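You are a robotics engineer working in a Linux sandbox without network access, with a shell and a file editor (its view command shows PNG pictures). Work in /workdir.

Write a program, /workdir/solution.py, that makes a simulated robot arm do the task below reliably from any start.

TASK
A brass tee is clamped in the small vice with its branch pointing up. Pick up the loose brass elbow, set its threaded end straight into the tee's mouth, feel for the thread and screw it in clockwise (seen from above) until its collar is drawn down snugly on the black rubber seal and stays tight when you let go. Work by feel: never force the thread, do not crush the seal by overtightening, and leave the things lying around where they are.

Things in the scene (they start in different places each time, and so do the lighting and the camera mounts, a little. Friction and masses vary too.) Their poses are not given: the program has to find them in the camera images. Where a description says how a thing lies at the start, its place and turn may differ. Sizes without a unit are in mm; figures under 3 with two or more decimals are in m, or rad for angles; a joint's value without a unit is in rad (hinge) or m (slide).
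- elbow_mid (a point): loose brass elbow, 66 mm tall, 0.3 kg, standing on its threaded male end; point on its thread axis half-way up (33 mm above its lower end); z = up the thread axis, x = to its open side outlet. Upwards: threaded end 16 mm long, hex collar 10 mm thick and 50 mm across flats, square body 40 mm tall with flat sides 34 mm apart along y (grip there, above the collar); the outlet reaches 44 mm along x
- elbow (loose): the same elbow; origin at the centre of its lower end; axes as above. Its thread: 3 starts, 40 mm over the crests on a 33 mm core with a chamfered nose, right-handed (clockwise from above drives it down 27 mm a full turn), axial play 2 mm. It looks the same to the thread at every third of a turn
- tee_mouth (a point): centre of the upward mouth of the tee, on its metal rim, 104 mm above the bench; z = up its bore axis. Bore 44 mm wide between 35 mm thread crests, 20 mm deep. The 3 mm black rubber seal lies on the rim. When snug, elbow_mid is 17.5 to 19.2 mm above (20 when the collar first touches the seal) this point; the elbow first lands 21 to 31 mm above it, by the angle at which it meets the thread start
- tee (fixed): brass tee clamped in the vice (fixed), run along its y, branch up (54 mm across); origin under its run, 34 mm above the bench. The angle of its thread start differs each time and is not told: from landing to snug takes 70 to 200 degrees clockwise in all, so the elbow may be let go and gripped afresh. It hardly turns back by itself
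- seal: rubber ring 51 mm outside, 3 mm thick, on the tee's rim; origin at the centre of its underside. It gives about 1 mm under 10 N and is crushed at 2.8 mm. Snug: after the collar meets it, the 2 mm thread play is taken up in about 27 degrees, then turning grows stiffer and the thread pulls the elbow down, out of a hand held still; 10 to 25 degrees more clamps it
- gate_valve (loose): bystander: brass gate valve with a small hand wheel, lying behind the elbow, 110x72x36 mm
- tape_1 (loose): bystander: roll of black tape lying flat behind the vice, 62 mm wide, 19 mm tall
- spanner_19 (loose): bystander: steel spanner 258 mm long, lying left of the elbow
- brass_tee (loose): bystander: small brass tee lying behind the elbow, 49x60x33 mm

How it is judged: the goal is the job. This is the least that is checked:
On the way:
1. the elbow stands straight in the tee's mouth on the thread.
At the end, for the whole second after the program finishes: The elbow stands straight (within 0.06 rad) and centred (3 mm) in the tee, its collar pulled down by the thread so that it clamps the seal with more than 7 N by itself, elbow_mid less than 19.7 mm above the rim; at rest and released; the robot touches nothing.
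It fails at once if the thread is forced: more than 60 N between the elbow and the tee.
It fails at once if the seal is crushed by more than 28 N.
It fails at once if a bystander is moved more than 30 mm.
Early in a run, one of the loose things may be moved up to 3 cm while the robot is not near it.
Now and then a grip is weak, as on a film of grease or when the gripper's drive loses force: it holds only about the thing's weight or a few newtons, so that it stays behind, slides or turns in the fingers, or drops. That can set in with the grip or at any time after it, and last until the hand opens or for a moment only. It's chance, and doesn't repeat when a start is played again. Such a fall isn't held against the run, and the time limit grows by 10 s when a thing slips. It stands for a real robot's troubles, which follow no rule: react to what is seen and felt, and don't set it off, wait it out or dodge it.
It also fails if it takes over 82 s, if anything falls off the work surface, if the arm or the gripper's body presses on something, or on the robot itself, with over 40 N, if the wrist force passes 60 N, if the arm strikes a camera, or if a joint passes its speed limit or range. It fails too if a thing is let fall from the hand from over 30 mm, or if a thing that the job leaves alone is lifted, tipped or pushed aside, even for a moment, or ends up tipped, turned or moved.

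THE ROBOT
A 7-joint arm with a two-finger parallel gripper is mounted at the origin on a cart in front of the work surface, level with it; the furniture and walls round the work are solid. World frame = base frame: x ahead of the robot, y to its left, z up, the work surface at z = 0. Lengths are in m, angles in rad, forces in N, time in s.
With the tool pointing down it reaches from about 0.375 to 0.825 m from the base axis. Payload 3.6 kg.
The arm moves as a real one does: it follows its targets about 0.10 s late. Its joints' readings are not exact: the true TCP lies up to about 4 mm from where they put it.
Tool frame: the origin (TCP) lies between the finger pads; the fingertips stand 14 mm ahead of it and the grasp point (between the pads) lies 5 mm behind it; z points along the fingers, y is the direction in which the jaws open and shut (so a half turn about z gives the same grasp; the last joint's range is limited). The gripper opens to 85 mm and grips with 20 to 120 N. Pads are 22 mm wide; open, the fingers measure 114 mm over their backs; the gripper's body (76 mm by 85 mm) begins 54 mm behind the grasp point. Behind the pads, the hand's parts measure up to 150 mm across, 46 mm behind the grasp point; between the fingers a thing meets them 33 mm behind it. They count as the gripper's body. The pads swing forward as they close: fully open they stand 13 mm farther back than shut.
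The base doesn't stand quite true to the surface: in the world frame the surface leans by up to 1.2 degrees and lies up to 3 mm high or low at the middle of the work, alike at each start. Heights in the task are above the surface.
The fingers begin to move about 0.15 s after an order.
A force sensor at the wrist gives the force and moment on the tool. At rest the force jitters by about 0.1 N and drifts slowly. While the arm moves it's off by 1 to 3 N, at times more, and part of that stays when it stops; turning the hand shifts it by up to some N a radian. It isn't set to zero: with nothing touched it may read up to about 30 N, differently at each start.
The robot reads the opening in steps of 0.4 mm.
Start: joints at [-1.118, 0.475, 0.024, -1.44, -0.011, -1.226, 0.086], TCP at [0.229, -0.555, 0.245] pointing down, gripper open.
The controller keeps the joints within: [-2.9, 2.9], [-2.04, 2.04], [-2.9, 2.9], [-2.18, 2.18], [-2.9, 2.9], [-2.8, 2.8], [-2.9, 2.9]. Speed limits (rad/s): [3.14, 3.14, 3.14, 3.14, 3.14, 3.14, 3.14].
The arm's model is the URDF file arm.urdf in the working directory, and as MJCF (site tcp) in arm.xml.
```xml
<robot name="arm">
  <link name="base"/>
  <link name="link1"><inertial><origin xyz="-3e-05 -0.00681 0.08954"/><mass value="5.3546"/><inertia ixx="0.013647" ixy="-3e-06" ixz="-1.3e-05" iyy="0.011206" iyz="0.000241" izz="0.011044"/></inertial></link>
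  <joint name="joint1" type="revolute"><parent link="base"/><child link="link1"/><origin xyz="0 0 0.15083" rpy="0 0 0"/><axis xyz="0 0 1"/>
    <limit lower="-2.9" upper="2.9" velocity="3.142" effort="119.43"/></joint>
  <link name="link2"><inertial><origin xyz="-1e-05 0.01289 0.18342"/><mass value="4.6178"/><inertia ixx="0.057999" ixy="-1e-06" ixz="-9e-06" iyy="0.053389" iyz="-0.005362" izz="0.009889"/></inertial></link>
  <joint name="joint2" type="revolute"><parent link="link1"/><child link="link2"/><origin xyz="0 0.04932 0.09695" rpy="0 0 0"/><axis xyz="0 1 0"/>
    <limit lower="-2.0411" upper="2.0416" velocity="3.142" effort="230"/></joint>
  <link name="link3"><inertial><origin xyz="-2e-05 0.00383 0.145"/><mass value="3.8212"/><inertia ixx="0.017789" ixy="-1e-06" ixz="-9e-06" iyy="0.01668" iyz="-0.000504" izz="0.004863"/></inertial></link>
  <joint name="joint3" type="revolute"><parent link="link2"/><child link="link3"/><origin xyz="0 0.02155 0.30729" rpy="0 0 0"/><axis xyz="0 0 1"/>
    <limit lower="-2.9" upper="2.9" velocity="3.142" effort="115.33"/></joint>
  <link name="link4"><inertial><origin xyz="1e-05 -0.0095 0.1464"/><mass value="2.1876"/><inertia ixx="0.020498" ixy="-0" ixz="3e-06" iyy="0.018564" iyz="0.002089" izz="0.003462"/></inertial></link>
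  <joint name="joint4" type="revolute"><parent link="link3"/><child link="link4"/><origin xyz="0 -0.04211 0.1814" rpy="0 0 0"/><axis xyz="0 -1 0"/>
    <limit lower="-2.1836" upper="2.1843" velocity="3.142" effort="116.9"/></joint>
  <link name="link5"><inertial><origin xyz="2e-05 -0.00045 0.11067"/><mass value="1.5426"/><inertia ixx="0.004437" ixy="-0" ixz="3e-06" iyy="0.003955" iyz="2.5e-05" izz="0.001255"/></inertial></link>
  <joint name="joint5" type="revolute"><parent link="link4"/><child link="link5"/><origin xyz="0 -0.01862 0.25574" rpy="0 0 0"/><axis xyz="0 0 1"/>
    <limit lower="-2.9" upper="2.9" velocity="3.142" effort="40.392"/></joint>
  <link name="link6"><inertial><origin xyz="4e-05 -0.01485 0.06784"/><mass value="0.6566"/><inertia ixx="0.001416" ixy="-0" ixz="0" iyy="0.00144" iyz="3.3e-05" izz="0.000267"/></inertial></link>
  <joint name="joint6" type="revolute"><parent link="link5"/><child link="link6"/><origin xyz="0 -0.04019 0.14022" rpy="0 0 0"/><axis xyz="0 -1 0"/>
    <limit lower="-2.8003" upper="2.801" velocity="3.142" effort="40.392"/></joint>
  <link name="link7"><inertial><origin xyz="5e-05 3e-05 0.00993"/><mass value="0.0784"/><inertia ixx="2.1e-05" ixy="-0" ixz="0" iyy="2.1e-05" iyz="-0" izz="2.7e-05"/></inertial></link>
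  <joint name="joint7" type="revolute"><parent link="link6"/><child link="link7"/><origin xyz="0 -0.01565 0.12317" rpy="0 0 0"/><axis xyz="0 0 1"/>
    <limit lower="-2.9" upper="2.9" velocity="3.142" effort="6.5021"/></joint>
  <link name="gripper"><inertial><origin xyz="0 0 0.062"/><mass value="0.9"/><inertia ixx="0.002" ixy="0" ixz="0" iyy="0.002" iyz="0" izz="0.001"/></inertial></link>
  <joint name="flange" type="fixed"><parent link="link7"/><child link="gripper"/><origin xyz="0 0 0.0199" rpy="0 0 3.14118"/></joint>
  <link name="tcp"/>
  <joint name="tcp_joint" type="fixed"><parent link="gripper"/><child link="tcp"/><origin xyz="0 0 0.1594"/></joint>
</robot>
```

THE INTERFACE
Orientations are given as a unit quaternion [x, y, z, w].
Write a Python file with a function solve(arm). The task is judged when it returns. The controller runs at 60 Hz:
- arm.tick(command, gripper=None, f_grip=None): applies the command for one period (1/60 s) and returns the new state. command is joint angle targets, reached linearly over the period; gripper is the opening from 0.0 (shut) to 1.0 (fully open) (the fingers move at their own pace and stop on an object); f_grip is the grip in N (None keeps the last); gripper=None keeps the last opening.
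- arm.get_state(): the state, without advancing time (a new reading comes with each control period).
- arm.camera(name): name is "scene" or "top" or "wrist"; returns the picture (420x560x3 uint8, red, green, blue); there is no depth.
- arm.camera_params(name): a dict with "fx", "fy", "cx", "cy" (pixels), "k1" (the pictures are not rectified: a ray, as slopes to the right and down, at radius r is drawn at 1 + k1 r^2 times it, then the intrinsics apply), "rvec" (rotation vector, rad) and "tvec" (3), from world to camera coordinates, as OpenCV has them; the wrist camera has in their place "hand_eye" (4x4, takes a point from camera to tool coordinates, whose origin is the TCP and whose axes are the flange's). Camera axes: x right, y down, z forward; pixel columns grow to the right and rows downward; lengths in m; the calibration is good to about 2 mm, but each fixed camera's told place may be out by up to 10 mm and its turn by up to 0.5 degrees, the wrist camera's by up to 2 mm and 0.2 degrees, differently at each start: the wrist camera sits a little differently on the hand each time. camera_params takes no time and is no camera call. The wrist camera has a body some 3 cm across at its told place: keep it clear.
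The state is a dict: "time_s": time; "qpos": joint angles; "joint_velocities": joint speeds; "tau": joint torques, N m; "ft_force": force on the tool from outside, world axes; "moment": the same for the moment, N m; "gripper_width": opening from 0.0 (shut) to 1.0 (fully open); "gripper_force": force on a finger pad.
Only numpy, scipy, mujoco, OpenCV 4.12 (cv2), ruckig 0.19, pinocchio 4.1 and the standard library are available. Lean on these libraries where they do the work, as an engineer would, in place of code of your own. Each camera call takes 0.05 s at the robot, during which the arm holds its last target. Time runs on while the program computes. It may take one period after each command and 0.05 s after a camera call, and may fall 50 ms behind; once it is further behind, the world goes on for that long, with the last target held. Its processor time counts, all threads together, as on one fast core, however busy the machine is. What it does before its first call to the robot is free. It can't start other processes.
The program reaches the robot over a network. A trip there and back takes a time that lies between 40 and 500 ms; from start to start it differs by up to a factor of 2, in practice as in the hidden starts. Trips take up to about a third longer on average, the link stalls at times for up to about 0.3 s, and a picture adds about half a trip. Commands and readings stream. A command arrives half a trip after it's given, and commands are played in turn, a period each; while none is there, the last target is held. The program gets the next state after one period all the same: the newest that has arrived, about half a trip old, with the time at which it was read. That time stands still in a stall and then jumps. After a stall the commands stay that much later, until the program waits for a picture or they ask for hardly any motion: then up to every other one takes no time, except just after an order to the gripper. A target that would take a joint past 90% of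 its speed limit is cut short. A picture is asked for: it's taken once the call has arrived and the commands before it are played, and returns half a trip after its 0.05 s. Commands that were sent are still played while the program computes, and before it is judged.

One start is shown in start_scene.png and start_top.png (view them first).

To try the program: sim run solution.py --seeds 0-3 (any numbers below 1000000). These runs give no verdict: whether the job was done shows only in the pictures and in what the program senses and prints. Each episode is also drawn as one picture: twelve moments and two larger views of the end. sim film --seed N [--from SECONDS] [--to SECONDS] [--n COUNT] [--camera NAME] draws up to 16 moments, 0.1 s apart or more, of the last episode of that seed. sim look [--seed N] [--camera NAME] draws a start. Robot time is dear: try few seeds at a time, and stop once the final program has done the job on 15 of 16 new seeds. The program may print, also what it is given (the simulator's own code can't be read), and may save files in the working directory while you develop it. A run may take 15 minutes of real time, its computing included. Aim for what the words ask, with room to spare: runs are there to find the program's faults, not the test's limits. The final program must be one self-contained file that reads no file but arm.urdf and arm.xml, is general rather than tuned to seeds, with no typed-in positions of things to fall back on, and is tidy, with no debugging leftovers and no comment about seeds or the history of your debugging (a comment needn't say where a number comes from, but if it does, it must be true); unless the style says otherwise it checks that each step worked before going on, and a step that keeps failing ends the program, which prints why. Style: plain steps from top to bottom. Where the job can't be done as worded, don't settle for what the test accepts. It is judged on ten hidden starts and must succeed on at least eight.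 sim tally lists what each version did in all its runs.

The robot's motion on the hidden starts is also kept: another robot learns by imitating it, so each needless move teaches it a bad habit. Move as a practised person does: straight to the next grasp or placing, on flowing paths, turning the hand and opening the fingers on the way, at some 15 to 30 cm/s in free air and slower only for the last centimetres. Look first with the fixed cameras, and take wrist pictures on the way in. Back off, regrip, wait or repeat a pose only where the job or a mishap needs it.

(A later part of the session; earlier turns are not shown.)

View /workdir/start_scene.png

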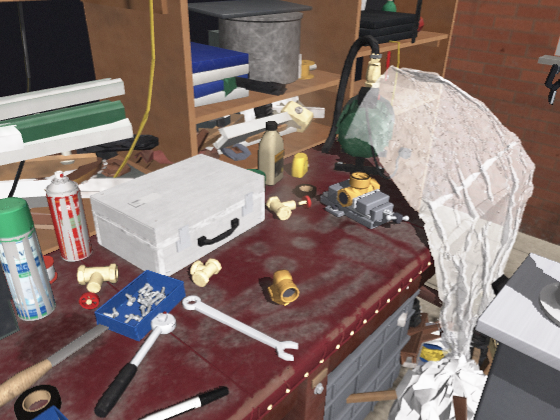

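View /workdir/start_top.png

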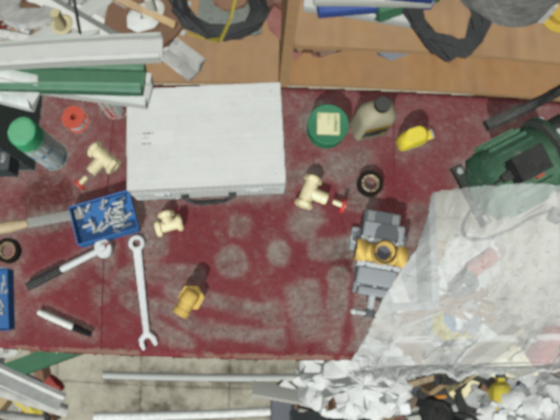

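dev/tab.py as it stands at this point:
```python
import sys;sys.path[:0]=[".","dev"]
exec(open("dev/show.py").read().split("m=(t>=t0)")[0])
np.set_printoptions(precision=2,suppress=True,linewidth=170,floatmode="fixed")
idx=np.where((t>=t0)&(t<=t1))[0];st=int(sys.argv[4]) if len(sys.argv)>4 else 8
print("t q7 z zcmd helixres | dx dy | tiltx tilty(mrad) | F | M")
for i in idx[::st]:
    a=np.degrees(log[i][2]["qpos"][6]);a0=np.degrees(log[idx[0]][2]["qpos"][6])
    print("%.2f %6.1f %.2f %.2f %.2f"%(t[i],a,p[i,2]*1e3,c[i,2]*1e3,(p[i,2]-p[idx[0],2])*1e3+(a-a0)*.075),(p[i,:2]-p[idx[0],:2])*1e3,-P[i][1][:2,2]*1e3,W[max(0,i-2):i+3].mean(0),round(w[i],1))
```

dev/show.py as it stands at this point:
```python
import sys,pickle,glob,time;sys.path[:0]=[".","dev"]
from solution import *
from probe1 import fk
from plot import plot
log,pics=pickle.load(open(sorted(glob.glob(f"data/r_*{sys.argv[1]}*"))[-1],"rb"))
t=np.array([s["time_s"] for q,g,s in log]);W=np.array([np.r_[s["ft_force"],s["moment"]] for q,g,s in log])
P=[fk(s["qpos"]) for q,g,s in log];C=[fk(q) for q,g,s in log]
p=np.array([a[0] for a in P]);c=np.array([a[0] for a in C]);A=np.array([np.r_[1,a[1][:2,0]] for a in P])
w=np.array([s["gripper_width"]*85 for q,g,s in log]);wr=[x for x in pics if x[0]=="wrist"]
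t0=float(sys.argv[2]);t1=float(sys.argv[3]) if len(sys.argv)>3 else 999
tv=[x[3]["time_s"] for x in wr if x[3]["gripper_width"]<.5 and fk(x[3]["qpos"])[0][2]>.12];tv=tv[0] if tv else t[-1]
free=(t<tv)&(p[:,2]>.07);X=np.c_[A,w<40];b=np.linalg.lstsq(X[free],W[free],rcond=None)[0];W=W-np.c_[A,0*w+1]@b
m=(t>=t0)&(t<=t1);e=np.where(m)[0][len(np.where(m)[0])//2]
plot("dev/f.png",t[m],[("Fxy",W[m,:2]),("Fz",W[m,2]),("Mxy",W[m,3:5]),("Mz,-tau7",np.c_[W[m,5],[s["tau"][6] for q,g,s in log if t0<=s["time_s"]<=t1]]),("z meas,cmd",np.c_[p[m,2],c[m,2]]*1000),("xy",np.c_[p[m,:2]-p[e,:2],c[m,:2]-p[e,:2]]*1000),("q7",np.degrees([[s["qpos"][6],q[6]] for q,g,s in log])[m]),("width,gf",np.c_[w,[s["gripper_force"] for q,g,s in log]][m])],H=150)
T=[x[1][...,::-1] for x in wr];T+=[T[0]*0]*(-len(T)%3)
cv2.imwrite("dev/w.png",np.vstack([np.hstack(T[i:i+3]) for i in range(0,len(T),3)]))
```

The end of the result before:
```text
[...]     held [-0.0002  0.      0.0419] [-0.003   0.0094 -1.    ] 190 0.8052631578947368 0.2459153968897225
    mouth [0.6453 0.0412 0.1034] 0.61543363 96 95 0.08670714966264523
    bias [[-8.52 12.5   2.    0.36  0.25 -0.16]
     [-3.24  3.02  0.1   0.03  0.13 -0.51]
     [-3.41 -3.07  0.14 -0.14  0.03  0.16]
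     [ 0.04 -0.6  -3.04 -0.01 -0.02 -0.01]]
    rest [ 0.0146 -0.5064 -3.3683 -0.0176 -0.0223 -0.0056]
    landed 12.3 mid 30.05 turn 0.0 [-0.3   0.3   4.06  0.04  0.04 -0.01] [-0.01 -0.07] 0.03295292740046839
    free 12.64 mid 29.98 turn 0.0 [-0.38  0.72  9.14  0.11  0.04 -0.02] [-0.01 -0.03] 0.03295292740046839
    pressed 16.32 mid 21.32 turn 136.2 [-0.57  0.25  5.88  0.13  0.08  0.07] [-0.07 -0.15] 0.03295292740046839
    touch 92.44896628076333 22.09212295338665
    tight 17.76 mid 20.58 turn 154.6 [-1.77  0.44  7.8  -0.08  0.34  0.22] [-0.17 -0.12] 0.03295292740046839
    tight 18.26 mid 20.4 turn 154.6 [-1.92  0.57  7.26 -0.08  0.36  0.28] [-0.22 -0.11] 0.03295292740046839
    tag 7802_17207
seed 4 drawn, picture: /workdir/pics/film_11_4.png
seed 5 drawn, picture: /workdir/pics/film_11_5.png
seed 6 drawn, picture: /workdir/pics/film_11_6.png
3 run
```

```bash
cd /workdir; python dev/tab.py 7213_17203 12.4 18.5 8; python dev/tab.py 4063_17207 13.1 18.6 8;  python dev/tab.py 7802 11.9 18.9 8; python dev/show.py 7213_17203 0
```

View /workdir/dev/f.png

```text
t q7 z zcmd helixres | dx dy | tiltx tilty(mrad) | F | M
12.40 -125.8 142.15 141.51 0.00 [0.00 0.00] [ 4.43 16.50] [-0.38  0.20 -0.60  0.04 -0.01  0.00] 33.3
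12.53 -125.8 141.48 140.84 -0.67 [-0.03  0.07] [ 4.44 16.45] [-0.42  0.32 -0.83  0.03 -0.00  0.00] 33.3
12.67 -125.7 140.94 140.18 -1.20 [-0.00 -0.07] [ 4.43 16.55] [-0.52  0.83  1.52  0.07  0.05 -0.01] 33.3
12.80 -125.6 140.74 139.69 -1.39 [ 0.11 -0.09] [ 4.17 16.50] [-1.55  0.94  7.11  0.07  0.28 -0.04] 33.3
12.93 -125.6 140.65 140.47 -1.48 [ 0.14 -0.09] [ 3.93 16.48] [-2.50  0.80 10.30  0.03  0.45 -0.05] 33.3
13.07 -125.6 140.65 141.24 -1.48 [ 0.14 -0.09] [ 3.93 16.48] [-2.48  0.86 10.27  0.04  0.45 -0.05] 33.3
13.20 -125.6 140.66 141.25 -1.47 [ 0.10 -0.09] [ 4.10 16.57] [-1.08  1.25  8.98  0.08  0.16 -0.03] 33.3
13.33 -121.7 140.56 140.80 -1.28 [ 0.10 -0.34] [ 4.18 16.91] [-1.52  1.09  4.57 -0.07 -0.00 -0.01] 33.3
13.47 -115.8 140.28 140.34 -1.12 [-0.28 -0.45] [ 4.86 17.09] [-0.29  0.55  1.13  0.00 -0.00 -0.01] 33.3
13.60 -109.7 139.89 139.89 -1.06 [-0.61 -0.55] [ 4.96 17.08] [-0.83  0.94 -0.64  0.03 -0.00 -0.01] 33.3
13.73 -103.6 139.51 139.43 -0.98 [-0.88 -0.64] [ 4.88 17.02] [-0.92  0.07 -0.65  0.01  0.00 -0.00] 33.3
13.87  -97.5 139.14 138.98 -0.88 [-1.12 -0.71] [ 4.74 16.93] [-0.14  0.14 -1.08  0.01  0.00 -0.00] 33.3
14.00  -91.4 138.79 138.52 -0.78 [-1.34 -0.78] [ 4.55 16.83] [-0.74  0.79  0.13  0.00  0.00 -0.00] 33.3
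14.13  -85.3 138.34 138.07 -0.77 [-1.57 -0.85] [ 4.53 16.79] [ 0.75  1.06 -0.70 -0.00 -0.00 -0.00] 33.3
14.27  -79.2 137.78 137.61 -0.87 [-1.86 -0.95] [ 4.78 16.84] [-0.43 -0.34 -0.97 -0.00  0.00 -0.00] 33.3
14.40  -73.0 137.31 137.15 -0.89 [-2.11 -1.02] [ 4.81 16.81] [ 0.37 -0.79 -0.01 -0.01  0.00 -0.00] 33.3
14.53  -66.9 136.85 136.70 -0.88 [-2.35 -1.11] [ 4.82 16.79] [-0.00 -0.79  0.79 -0.01  0.00 -0.00] 33.3
14.67  -60.8 136.41 136.24 -0.87 [-2.58 -1.18] [ 4.81 16.75] [-0.31  0.06 -0.25 -0.01  0.01  0.00] 33.3
14.80  -54.7 135.96 135.78 -0.85 [-2.77 -1.23] [ 4.68 16.66] [ 0.25 -1.02 -0.23  0.01 -0.01  0.00] 33.3
14.93  -48.6 135.51 135.32 -0.84 [-2.72 -1.17] [ 3.82 16.25] [ 0.20  0.24 -0.47  0.05  0.00  0.00] 33.3
15.07  -42.5 135.10 134.86 -0.80 [-2.63 -1.12] [ 2.87 15.85] [ 0.10  0.05 -0.03  0.05  0.01  0.00] 33.3
15.20  -36.3 134.67 134.40 -0.77 [-2.81 -1.16] [ 2.82 15.82] [ 0.58 -0.74  0.05  0.00  0.01  0.00] 33.3
15.33  -30.3 134.21 133.94 -0.78 [-2.97 -0.95] [ 2.61 15.67] [ 1.41 -0.57  0.32  0.06  0.01  0.00] 33.3
15.47  -24.2 133.75 133.48 -0.78 [-3.03 -0.73] [ 2.13 15.45] [0.04 0.03 1.21 0.05 0.01 0.00] 33.3
15.60  -18.0 133.29 133.02 -0.78 [-3.24 -0.60] [ 2.23 15.47] [ 0.31 -0.64  0.91 -0.01  0.02 -0.00] 33.3
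15.73  -12.0 132.84 132.79 -0.78 [-3.49 -0.49] [ 2.54 15.57] [ 0.20 -1.28  0.95 -0.02  0.01  0.00] 33.3
15.87   -8.6 132.59 132.59 -0.78 [-3.61 -0.39] [ 2.64 15.58] [ 0.58 -0.96  1.11 -0.00  0.01  0.00] 33.3
16.00   -5.9 132.38 132.39 -0.78 [-3.66 -0.27] [ 2.61 15.54] [ 0.16 -0.90  0.39  0.03  0.00  0.00] 33.3
16.13   -3.2 132.18 132.18 -0.78 [-3.72 -0.16] [ 2.61 15.52] [ 0.58 -0.44  0.63  0.03  0.01  0.00] 33.3
16.27   -0.6 131.97 131.98 -0.79 [-3.78 -0.07] [ 2.62 15.51] [ 0.10 -0.67  0.69  0.03  0.01  0.00] 33.3
16.40    2.1 131.77 131.78 -0.79 [-3.83  0.01] [ 2.66 15.52] [ 0.49 -0.43  0.74  0.01  0.01  0.01] 33.3
16.53    4.9 131.56 131.58 -0.79 [-3.90  0.08] [ 2.72 15.53] [ 0.70 -1.39  0.93 -0.02  0.01  0.00] 33.3
16.67    7.6 131.38 131.38 -0.77 [-3.95  0.09] [ 2.81 15.79] [ 1.47 -1.27  0.90 -0.02  0.01  0.00] 33.3
16.80   10.2 131.18 131.17 -0.77 [-4.00  0.18] [ 2.90 15.81] [ 0.58 -0.69  1.46 -0.01  0.01  0.00] 33.3
16.93   12.9 130.98 130.97 -0.77 [-4.00  0.30] [ 2.84 15.76] [ 0.86 -0.41  1.37  0.02  0.01  0.01] 33.3
17.07   15.6 130.77 130.77 -0.77 [-4.01  0.43] [ 2.83 15.73] [ 1.35 -0.37  1.09  0.03 -0.00  0.01] 33.3
17.20   18.1 130.60 130.57 -0.76 [-4.04  0.50] [ 2.90 15.77] [ 0.80 -0.66  1.84 -0.01  0.02  0.02] 33.3
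17.33   20.8 130.46 130.44 -0.70 [-4.12  0.57] [ 3.15 15.86] [ 0.70 -0.32  2.50  0.02  0.03  0.03] 33.3
17.47   23.1 130.41 130.44 -0.58 [-4.20  0.64] [ 3.43 15.97] [ 0.86 -0.79  2.17  0.05  0.04  0.03] 33.3
17.60   23.7 130.42 130.44 -0.52 [-4.21  0.64] [ 3.44 16.17] [ 0.73 -0.30  2.35  0.10  0.06  0.03] 33.3
17.73   23.8 130.42 130.44 -0.52 [-4.21  0.64] [ 3.44 16.21] [ 0.74 -0.11  2.36  0.13  0.06  0.03] 33.3
17.87   23.8 130.42 130.44 -0.51 [-4.21  0.64] [ 3.43 16.23] [0.61 0.03 2.28 0.15 0.07 0.03] 33.3
18.00   23.8 130.42 130.44 -0.51 [-4.21  0.63] [ 3.42 16.25] [0.62 0.13 2.30 0.16 0.07 0.03] 33.3
18.13   23.8 130.48 130.44 -0.44 [-4.17  0.43] [ 3.42 16.81] [ 1.12 -0.74  3.48 -0.02 -0.04  0.01] 42.5
18.27   23.8 130.50 130.44 -0.43 [-4.26  0.40] [ 3.72 16.93] [ 0.87 -0.87  3.05 -0.02 -0.03  0.01] 61.3
t q7 z zcmd helixres | dx dy | tiltx tilty(mrad) | F | M
13.11 -124.3 137.04 136.30 0.00 [0.00 0.00] [ 2.33 15.30] [-0.76 -0.51 -0.23 -0.01  0.01 -0.00] 33.3
13.24 -124.3 136.37 135.63 -0.67 [-0.01  0.01] [ 2.34 15.25] [-0.81 -0.61 -0.44 -0.01  0.00  0.00] 33.3
13.38 -124.3 135.73 134.96 -1.31 [-0.01  0.02] [ 2.34 15.21] [-0.91 -0.76  1.21 -0.02  0.02  0.00] 33.3
13.51 -124.3 135.59 134.48 -1.45 [ 0.24 -0.06] [ 1.65 15.45] [-2.31 -1.10  7.57 -0.08  0.28 -0.03] 33.3
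13.64 -124.3 135.35 135.27 -1.69 [ 0.34 -0.11] [ 1.28 15.54] [-2.42 -1.38  8.73 -0.18  0.30 -0.05] 33.3
13.78 -124.3 135.35 136.05 -1.69 [ 0.34 -0.11] [ 1.28 15.54] [-2.37 -1.47  8.61 -0.18  0.30 -0.04] 33.3
13.91 -124.3 135.36 136.06 -1.68 [ 0.31 -0.11] [ 1.41 15.58] [-1.37 -1.14  7.68 -0.11  0.08 -0.03] 33.3
14.04 -121.0 135.23 135.60 -1.57 [ 0.29 -0.05] [ 1.40 15.46] [-0.93 -0.43  1.32 -0.02 -0.03 -0.00] 33.3
14.18 -115.3 135.17 135.37 -1.20 [ 0.24 -0.06] [ 1.55 15.47] [-1.51  0.15  0.16 -0.01  0.00 -0.00] 33.3
14.31 -111.7 135.18 135.17 -0.92 [ 0.25 -0.06] [ 1.53 15.47] [-0.42 -0.41 -0.52 -0.00  0.00 -0.00] 33.3
14.44 -109.0 135.18 134.97 -0.71 [ 0.24 -0.06] [ 1.54 15.47] [-0.31 -0.52 -0.18 -0.01  0.00 -0.00] 33.3
14.57 -106.3 134.81 134.77 -0.88 [ 0.02 -0.11] [ 2.07 15.59] [-0.69 -0.66  0.04  0.00  0.01 -0.00] 33.3
14.71 -103.6 134.57 134.57 -0.92 [ 0.02 -0.11] [ 2.13 15.59] [-0.63 -0.04  0.04 -0.02  0.00 -0.00] 33.3
14.84 -100.9 134.36 134.37 -0.92 [ 0.02 -0.10] [ 2.15 15.58] [-0.98 -0.77 -0.37 -0.01  0.01 -0.00] 33.3
14.97  -98.2 134.16 134.17 -0.93 [ 0.02 -0.10] [ 2.16 15.56] [-0.61 -0.00 -0.24 -0.01  0.01 -0.00] 33.3
15.11  -95.6 133.96 133.97 -0.93 [ 0.03 -0.09] [ 2.15 15.54] [-1.08  0.31 -0.61 -0.01 -0.00 -0.00] 33.3
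15.24  -92.9 133.76 133.77 -0.93 [ 0.03 -0.08] [ 2.16 15.53] [-1.81 -0.41 -0.60 -0.01  0.00 -0.01] 33.3
15.38  -90.2 133.56 133.57 -0.93 [ 0.04 -0.08] [ 2.16 15.51] [-0.74 -0.14 -1.17 -0.00 -0.01 -0.00] 33.3
15.51  -87.5 133.36 133.36 -0.93 [ 0.04 -0.07] [ 2.16 15.49] [-1.62  0.10 -1.12 -0.01 -0.01 -0.00] 33.3
15.64  -84.9 133.16 133.16 -0.93 [ 0.05 -0.06] [ 2.16 15.47] [-1.15 -0.61 -0.93 -0.01 -0.01  0.00] 33.3
15.78  -82.2 132.95 132.96 -0.93 [ 0.05 -0.06] [ 2.17 15.46] [-1.00 -0.18 -1.12 -0.00 -0.01  0.00] 33.3
15.91  -79.5 132.75 132.76 -0.93 [ 0.06 -0.05] [ 2.17 15.44] [-1.44 -0.31 -0.77 -0.01 -0.00 -0.00] 33.3
16.04  -76.8 132.55 132.56 -0.93 [ 0.07 -0.04] [ 2.16 15.42] [-1.16 -0.29 -0.62 -0.01 -0.02  0.00] 33.3
16.18  -74.2 132.36 132.36 -0.92 [ 0.10 -0.04] [ 2.11 15.40] [-1.00 -0.43 -0.78 -0.03 -0.04  0.01] 33.3
16.31  -71.7 132.26 132.16 -0.83 [0.43 0.03] [ 1.13 15.15] [-0.54 -0.60  0.30 -0.11 -0.06  0.02] 33.3
16.44  -69.0 132.17 131.96 -0.72 [0.68 0.08] [ 0.40 14.96] [-0.22 -0.70  1.00 -0.17 -0.07  0.03] 33.3
16.57  -66.4 132.09 131.76 -0.61 [0.84 0.09] [-0.04 14.98] [-0.29 -0.48  0.85 -0.18 -0.07  0.03] 33.3
16.71  -63.7 131.99 131.61 -0.51 [0.94 0.07] [-0.27 15.03] [-0.61 -0.59  2.51 -0.19 -0.04  0.03] 33.3
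16.84  -61.2 131.90 131.61 -0.40 [0.97 0.08] [-0.31 15.02] [-1.28 -0.88  3.18 -0.21 -0.01  0.04] 33.3
16.98  -59.1 131.85 131.61 -0.29 [0.92 0.06] [-0.18 15.07] [-0.25 -0.31  4.03 -0.19 -0.04  0.04] 33.3
17.11  -57.1 131.80 131.61 -0.20 [0.86 0.05] [-0.04 15.10] [-0.35 -0.81  4.10 -0.18 -0.01  0.05] 33.3
17.24  -55.2 131.76 131.61 -0.09 [0.80 0.03] [ 0.21 15.17] [-0.07 -0.50  4.22 -0.15 -0.06  0.05] 33.3
17.38  -53.2 131.74 131.61 0.03 [0.70 0.01] [ 0.56 15.26] [-0.81 -0.22  4.87 -0.15 -0.04  0.06] 33.3
17.51  -51.3 131.68 131.61 0.11 [0.67 0.01] [ 0.69 15.28] [-0.66 -0.42  3.80 -0.12 -0.04  0.07] 33.3
17.64  -50.2 131.63 131.61 0.15 [0.72 0.03] [ 0.58 15.24] [-0.70 -0.31  3.06 -0.10 -0.06  0.08] 33.3
17.77  -50.1 131.65 131.61 0.17 [0.71 0.02] [ 0.69 15.29] [ 0.52 -0.09  2.38 -0.07 -0.27  0.09] 33.3
17.91  -50.1 131.66 131.61 0.18 [0.69 0.02] [ 0.79 15.33] [ 1.45 -0.13  1.97 -0.05 -0.46  0.10] 33.3
18.04  -50.1 131.67 131.61 0.19 [0.67 0.01] [ 0.89 15.37] [ 2.37  0.07  1.59 -0.02 -0.64  0.11] 33.3
18.18  -50.0 131.56 131.61 0.09 [ 0.15 -0.00] [ 2.40 15.28] [ 0.25 -0.06  1.96 -0.09 -0.30  0.04] 35.8
18.31  -50.0 131.24 131.61 -0.23 [-2.22 -0.45] [ 9.21 16.71] [-1.26  0.27  1.75 -0.02 -0.03  0.01] 54.9
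18.44  -50.0 131.24 131.61 -0.23 [-2.21 -0.51] [ 9.20 16.74] [-0.94  0.19  1.83 -0.02 -0.03  0.01] 62.0
t q7 z zcmd helixres | dx dy | tiltx tilty(mrad) | F | M
11.91 -125.5 143.28 142.59 0.00 [0.00 0.00] [ 3.26 16.03] [ 0.07 -0.17 -0.23 -0.00 -0.00 -0.00] 33.0
12.04 -125.5 142.61 141.92 -0.67 [-0.01  0.00] [ 3.27 16.00] [-0.25 -0.06 -0.30 -0.00  0.00 -0.00] 33.0
12.17 -125.5 142.15 141.26 -1.13 [-0.01  0.00] [ 3.30 16.01] [-0.17  0.20  1.57  0.00  0.03 -0.01] 33.0
12.30 -125.5 142.05 140.59 -1.23 [-0.02 -0.00] [ 3.33 16.05] [-0.32  0.53  5.17  0.05  0.04 -0.01] 33.0
12.44 -125.5 141.98 141.47 -1.30 [-0.03 -0.01] [ 3.30 16.09] [-0.47  0.78  8.62  0.10  0.04 -0.02] 33.0
12.57 -125.5 141.98 142.35 -1.30 [-0.03 -0.01] [ 3.30 16.08] [-0.43  0.72  8.64  0.10  0.04 -0.02] 33.0
12.71 -125.5 141.98 142.56 -1.30 [-0.04 -0.01] [ 3.33 16.09] [-0.44  0.73  8.43  0.10  0.01 -0.01] 33.0
12.83 -122.6 141.84 142.10 -1.22 [-0.11 -0.06] [ 3.58 16.13] [-1.25  0.38  4.26 -0.01 -0.01 -0.00] 33.0
12.97 -116.8 141.61 141.64 -1.02 [-0.26  0.07] [ 4.06 15.75] [-0.12 -0.46 -0.34 -0.00 -0.00 -0.00] 33.0
13.11 -110.3 141.08 141.19 -1.06 [-0.40  0.05] [ 4.63 15.82] [ 1.04  0.28  0.32  0.00 -0.01 -0.00] 33.0
13.24 -104.2 140.63 140.73 -1.05 [-0.43  0.03] [ 4.76 15.83] [ 0.25 -0.30 -0.68 -0.01 -0.01 -0.01] 33.0
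13.38  -98.1 140.17 140.27 -1.05 [-0.39  0.04] [ 4.70 15.80] [-0.22 -0.71  0.06 -0.01 -0.01 -0.00] 33.0
13.51  -92.0 139.72 139.81 -1.04 [-0.37  0.06] [ 4.68 15.77] [-0.62  0.86 -0.09 -0.02 -0.01 -0.01] 33.0
13.64  -85.9 139.27 139.35 -1.04 [-0.35  0.08] [ 4.68 15.74] [ 0.24  0.31  0.11 -0.02  0.00 -0.00] 33.0
13.77  -80.1 138.85 138.89 -1.03 [-0.33  0.08] [ 4.67 15.71] [ 0.74 -0.00  1.14 -0.02  0.00 -0.00] 33.0
13.90  -74.0 138.40 138.44 -1.02 [-0.31  0.09] [ 4.66 15.69] [-0.13 -0.57  0.52 -0.02  0.01 -0.01] 33.0
14.04  -67.5 137.92 137.98 -1.01 [-0.30  0.10] [ 4.65 15.66] [-0.33 -0.07  0.38 -0.02  0.01 -0.00] 33.0
14.17  -61.8 137.49 137.52 -1.01 [-0.28  0.11] [ 4.65 15.64] [-0.01  0.37  1.79 -0.02  0.01 -0.00] 33.0
14.30  -55.7 137.05 137.06 -1.00 [-0.27  0.12] [ 4.63 15.62] [-0.36  0.26  1.31 -0.03  0.01 -0.00] 33.0
14.44  -49.2 136.57 136.60 -0.99 [-0.26  0.13] [ 4.63 15.59] [-1.03  1.01  0.49 -0.03  0.02 -0.00] 33.0
14.57  -43.1 136.11 136.15 -0.99 [-0.28  0.13] [ 4.71 15.58] [ 0.22  0.07  1.18 -0.04  0.04 -0.01] 33.0
14.71  -37.0 135.66 135.69 -0.98 [-0.25  0.15] [ 4.64 15.54] [ 0.45 -0.42  1.10 -0.03  0.02 -0.00] 33.0
14.83  -31.3 135.23 135.23 -0.97 [-0.25  0.16] [ 4.65 15.52] [-0.54  0.01  0.72 -0.03  0.03 -0.01] 33.0
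14.97  -25.1 134.78 134.77 -0.98 [-0.29  0.16] [ 4.79 15.51] [-0.91  0.03  1.10 -0.02  0.03 -0.00] 33.0
15.10  -19.0 134.32 134.41 -0.97 [-0.27  0.17] [ 4.75 15.48] [ 0.04  0.63  1.42 -0.03  0.03 -0.00] 33.0
15.23  -14.4 133.98 134.21 -0.97 [-0.44  0.18] [ 5.28 15.51] [0.02 1.04 0.98 0.07 0.05 0.01] 33.0
15.38  -11.4 133.84 134.01 -0.87 [-0.78  0.16] [ 6.42 15.66] [-0.43  1.35  1.98  0.16  0.06  0.02] 33.0
15.51   -8.7 133.76 133.81 -0.75 [-0.86  0.15] [ 6.65 15.69] [-1.04  0.76  2.44  0.17  0.11  0.03] 33.0
15.64   -6.0 133.68 133.61 -0.63 [-0.79  0.15] [ 6.37 15.66] [-0.67  1.28  3.10  0.17  0.12  0.03] 33.0
15.78   -3.3 133.61 133.41 -0.51 [-0.71  0.16] [ 6.10 15.63] [-0.66  0.59  3.87  0.17  0.11  0.04] 33.0
15.91   -0.7 133.54 133.21 -0.38 [-0.63  0.16] [ 5.83 15.60] [-1.05  0.64  3.90  0.15  0.11  0.05] 33.0
16.04    2.0 133.46 133.01 -0.25 [-0.55  0.17] [ 5.55 15.56] [-1.22  0.87  5.49  0.14  0.10  0.06] 33.0
16.18    4.7 133.39 132.81 -0.12 [-0.47  0.17] [ 5.26 15.54] [-1.05  0.28  5.83  0.12  0.09  0.07] 33.0
16.31    7.4 133.33 132.61 0.01 [-0.38  0.17] [ 4.96 15.51] [-0.69  0.02  5.46  0.11  0.08  0.08] 33.0
16.44   10.0 133.27 132.58 0.15 [-0.29  0.17] [ 4.68 15.48] [-0.25  0.76  6.62  0.08  0.07  0.09] 33.0
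16.57   12.1 133.16 132.58 0.20 [-0.16  0.18] [ 4.16 15.42] [-0.75  0.39  7.35  0.06  0.18  0.10] 33.0
16.71   14.1 133.05 132.58 0.25 [-0.13  0.19] [ 4.01 15.39] [-0.97  0.21  8.47  0.06  0.26  0.13] 33.0
16.84   16.0 133.05 132.58 0.39 [-0.14  0.19] [ 4.03 15.39] [-1.50  1.06  8.83  0.06  0.29  0.12] 33.0
16.98   17.9 133.03 132.58 0.51 [-0.17  0.18] [ 4.09 15.41] [-1.79  0.14  8.48  0.04  0.26  0.13] 33.0
17.05   19.0 133.00 132.58 0.56 [-0.19  0.16] [ 4.16 15.43] [-1.72 -0.34  7.64 -0.00  0.21  0.15] 33.0
17.24   20.8 132.89 132.58 0.58 [-0.19  0.14] [ 3.92 15.42] [-2.09  0.15  7.98 -0.06  0.33  0.16] 33.0
17.38   21.2 132.87 132.58 0.59 [-0.18  0.14] [ 3.88 15.42] [-2.27  0.57  7.85 -0.08  0.36  0.17] 33.0
17.51   22.5 132.76 132.58 0.58 [-0.16  0.10] [ 3.93 15.47] [-1.46  0.73  8.69 -0.01  0.35  0.18] 33.0
17.63   24.2 132.68 132.58 0.63 [-0.15  0.07] [ 3.95 15.51] [-2.19  0.31  7.58 -0.07  0.34  0.20] 33.0
17.77   26.2 132.58 132.58 0.68 [-0.15  0.05] [ 3.99 15.53] [-1.71  0.07  7.56 -0.13  0.36  0.23] 33.0
17.90   28.1 132.46 132.58 0.70 [-0.17  0.05] [ 3.90 15.53] [-1.43 -0.47  7.53 -0.15  0.32  0.26] 33.0
18.03   28.9 132.41 132.58 0.72 [-0.19  0.04] [ 3.91 15.53] [-1.90  0.17  7.02 -0.15  0.34  0.27] 33.0
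18.17   29.0 132.41 132.58 0.72 [-0.19  0.04] [ 3.91 15.64] [-1.99  0.38  6.96 -0.08  0.36  0.27] 33.0
18.31   29.0 132.40 132.58 0.72 [-0.18  0.02] [ 3.87 15.56] [-2.32  0.84  7.02  0.00  0.41  0.28] 33.0
18.44   29.0 132.40 132.58 0.71 [-0.18  0.02] [ 3.87 15.55] [-2.09  1.05  6.32  0.03  0.37  0.22] 33.0
18.57   29.3 132.08 132.58 0.42 [ 0.21 -0.45] [ 2.66 15.31] [-0.23  0.74  3.02  0.01  0.02  0.00] 48.5
18.70   29.3 132.07 132.58 0.40 [ 0.20 -0.50] [ 2.70 15.29] [-0.27  0.64  3.03  0.02  0.02 -0.00] 62.0
```

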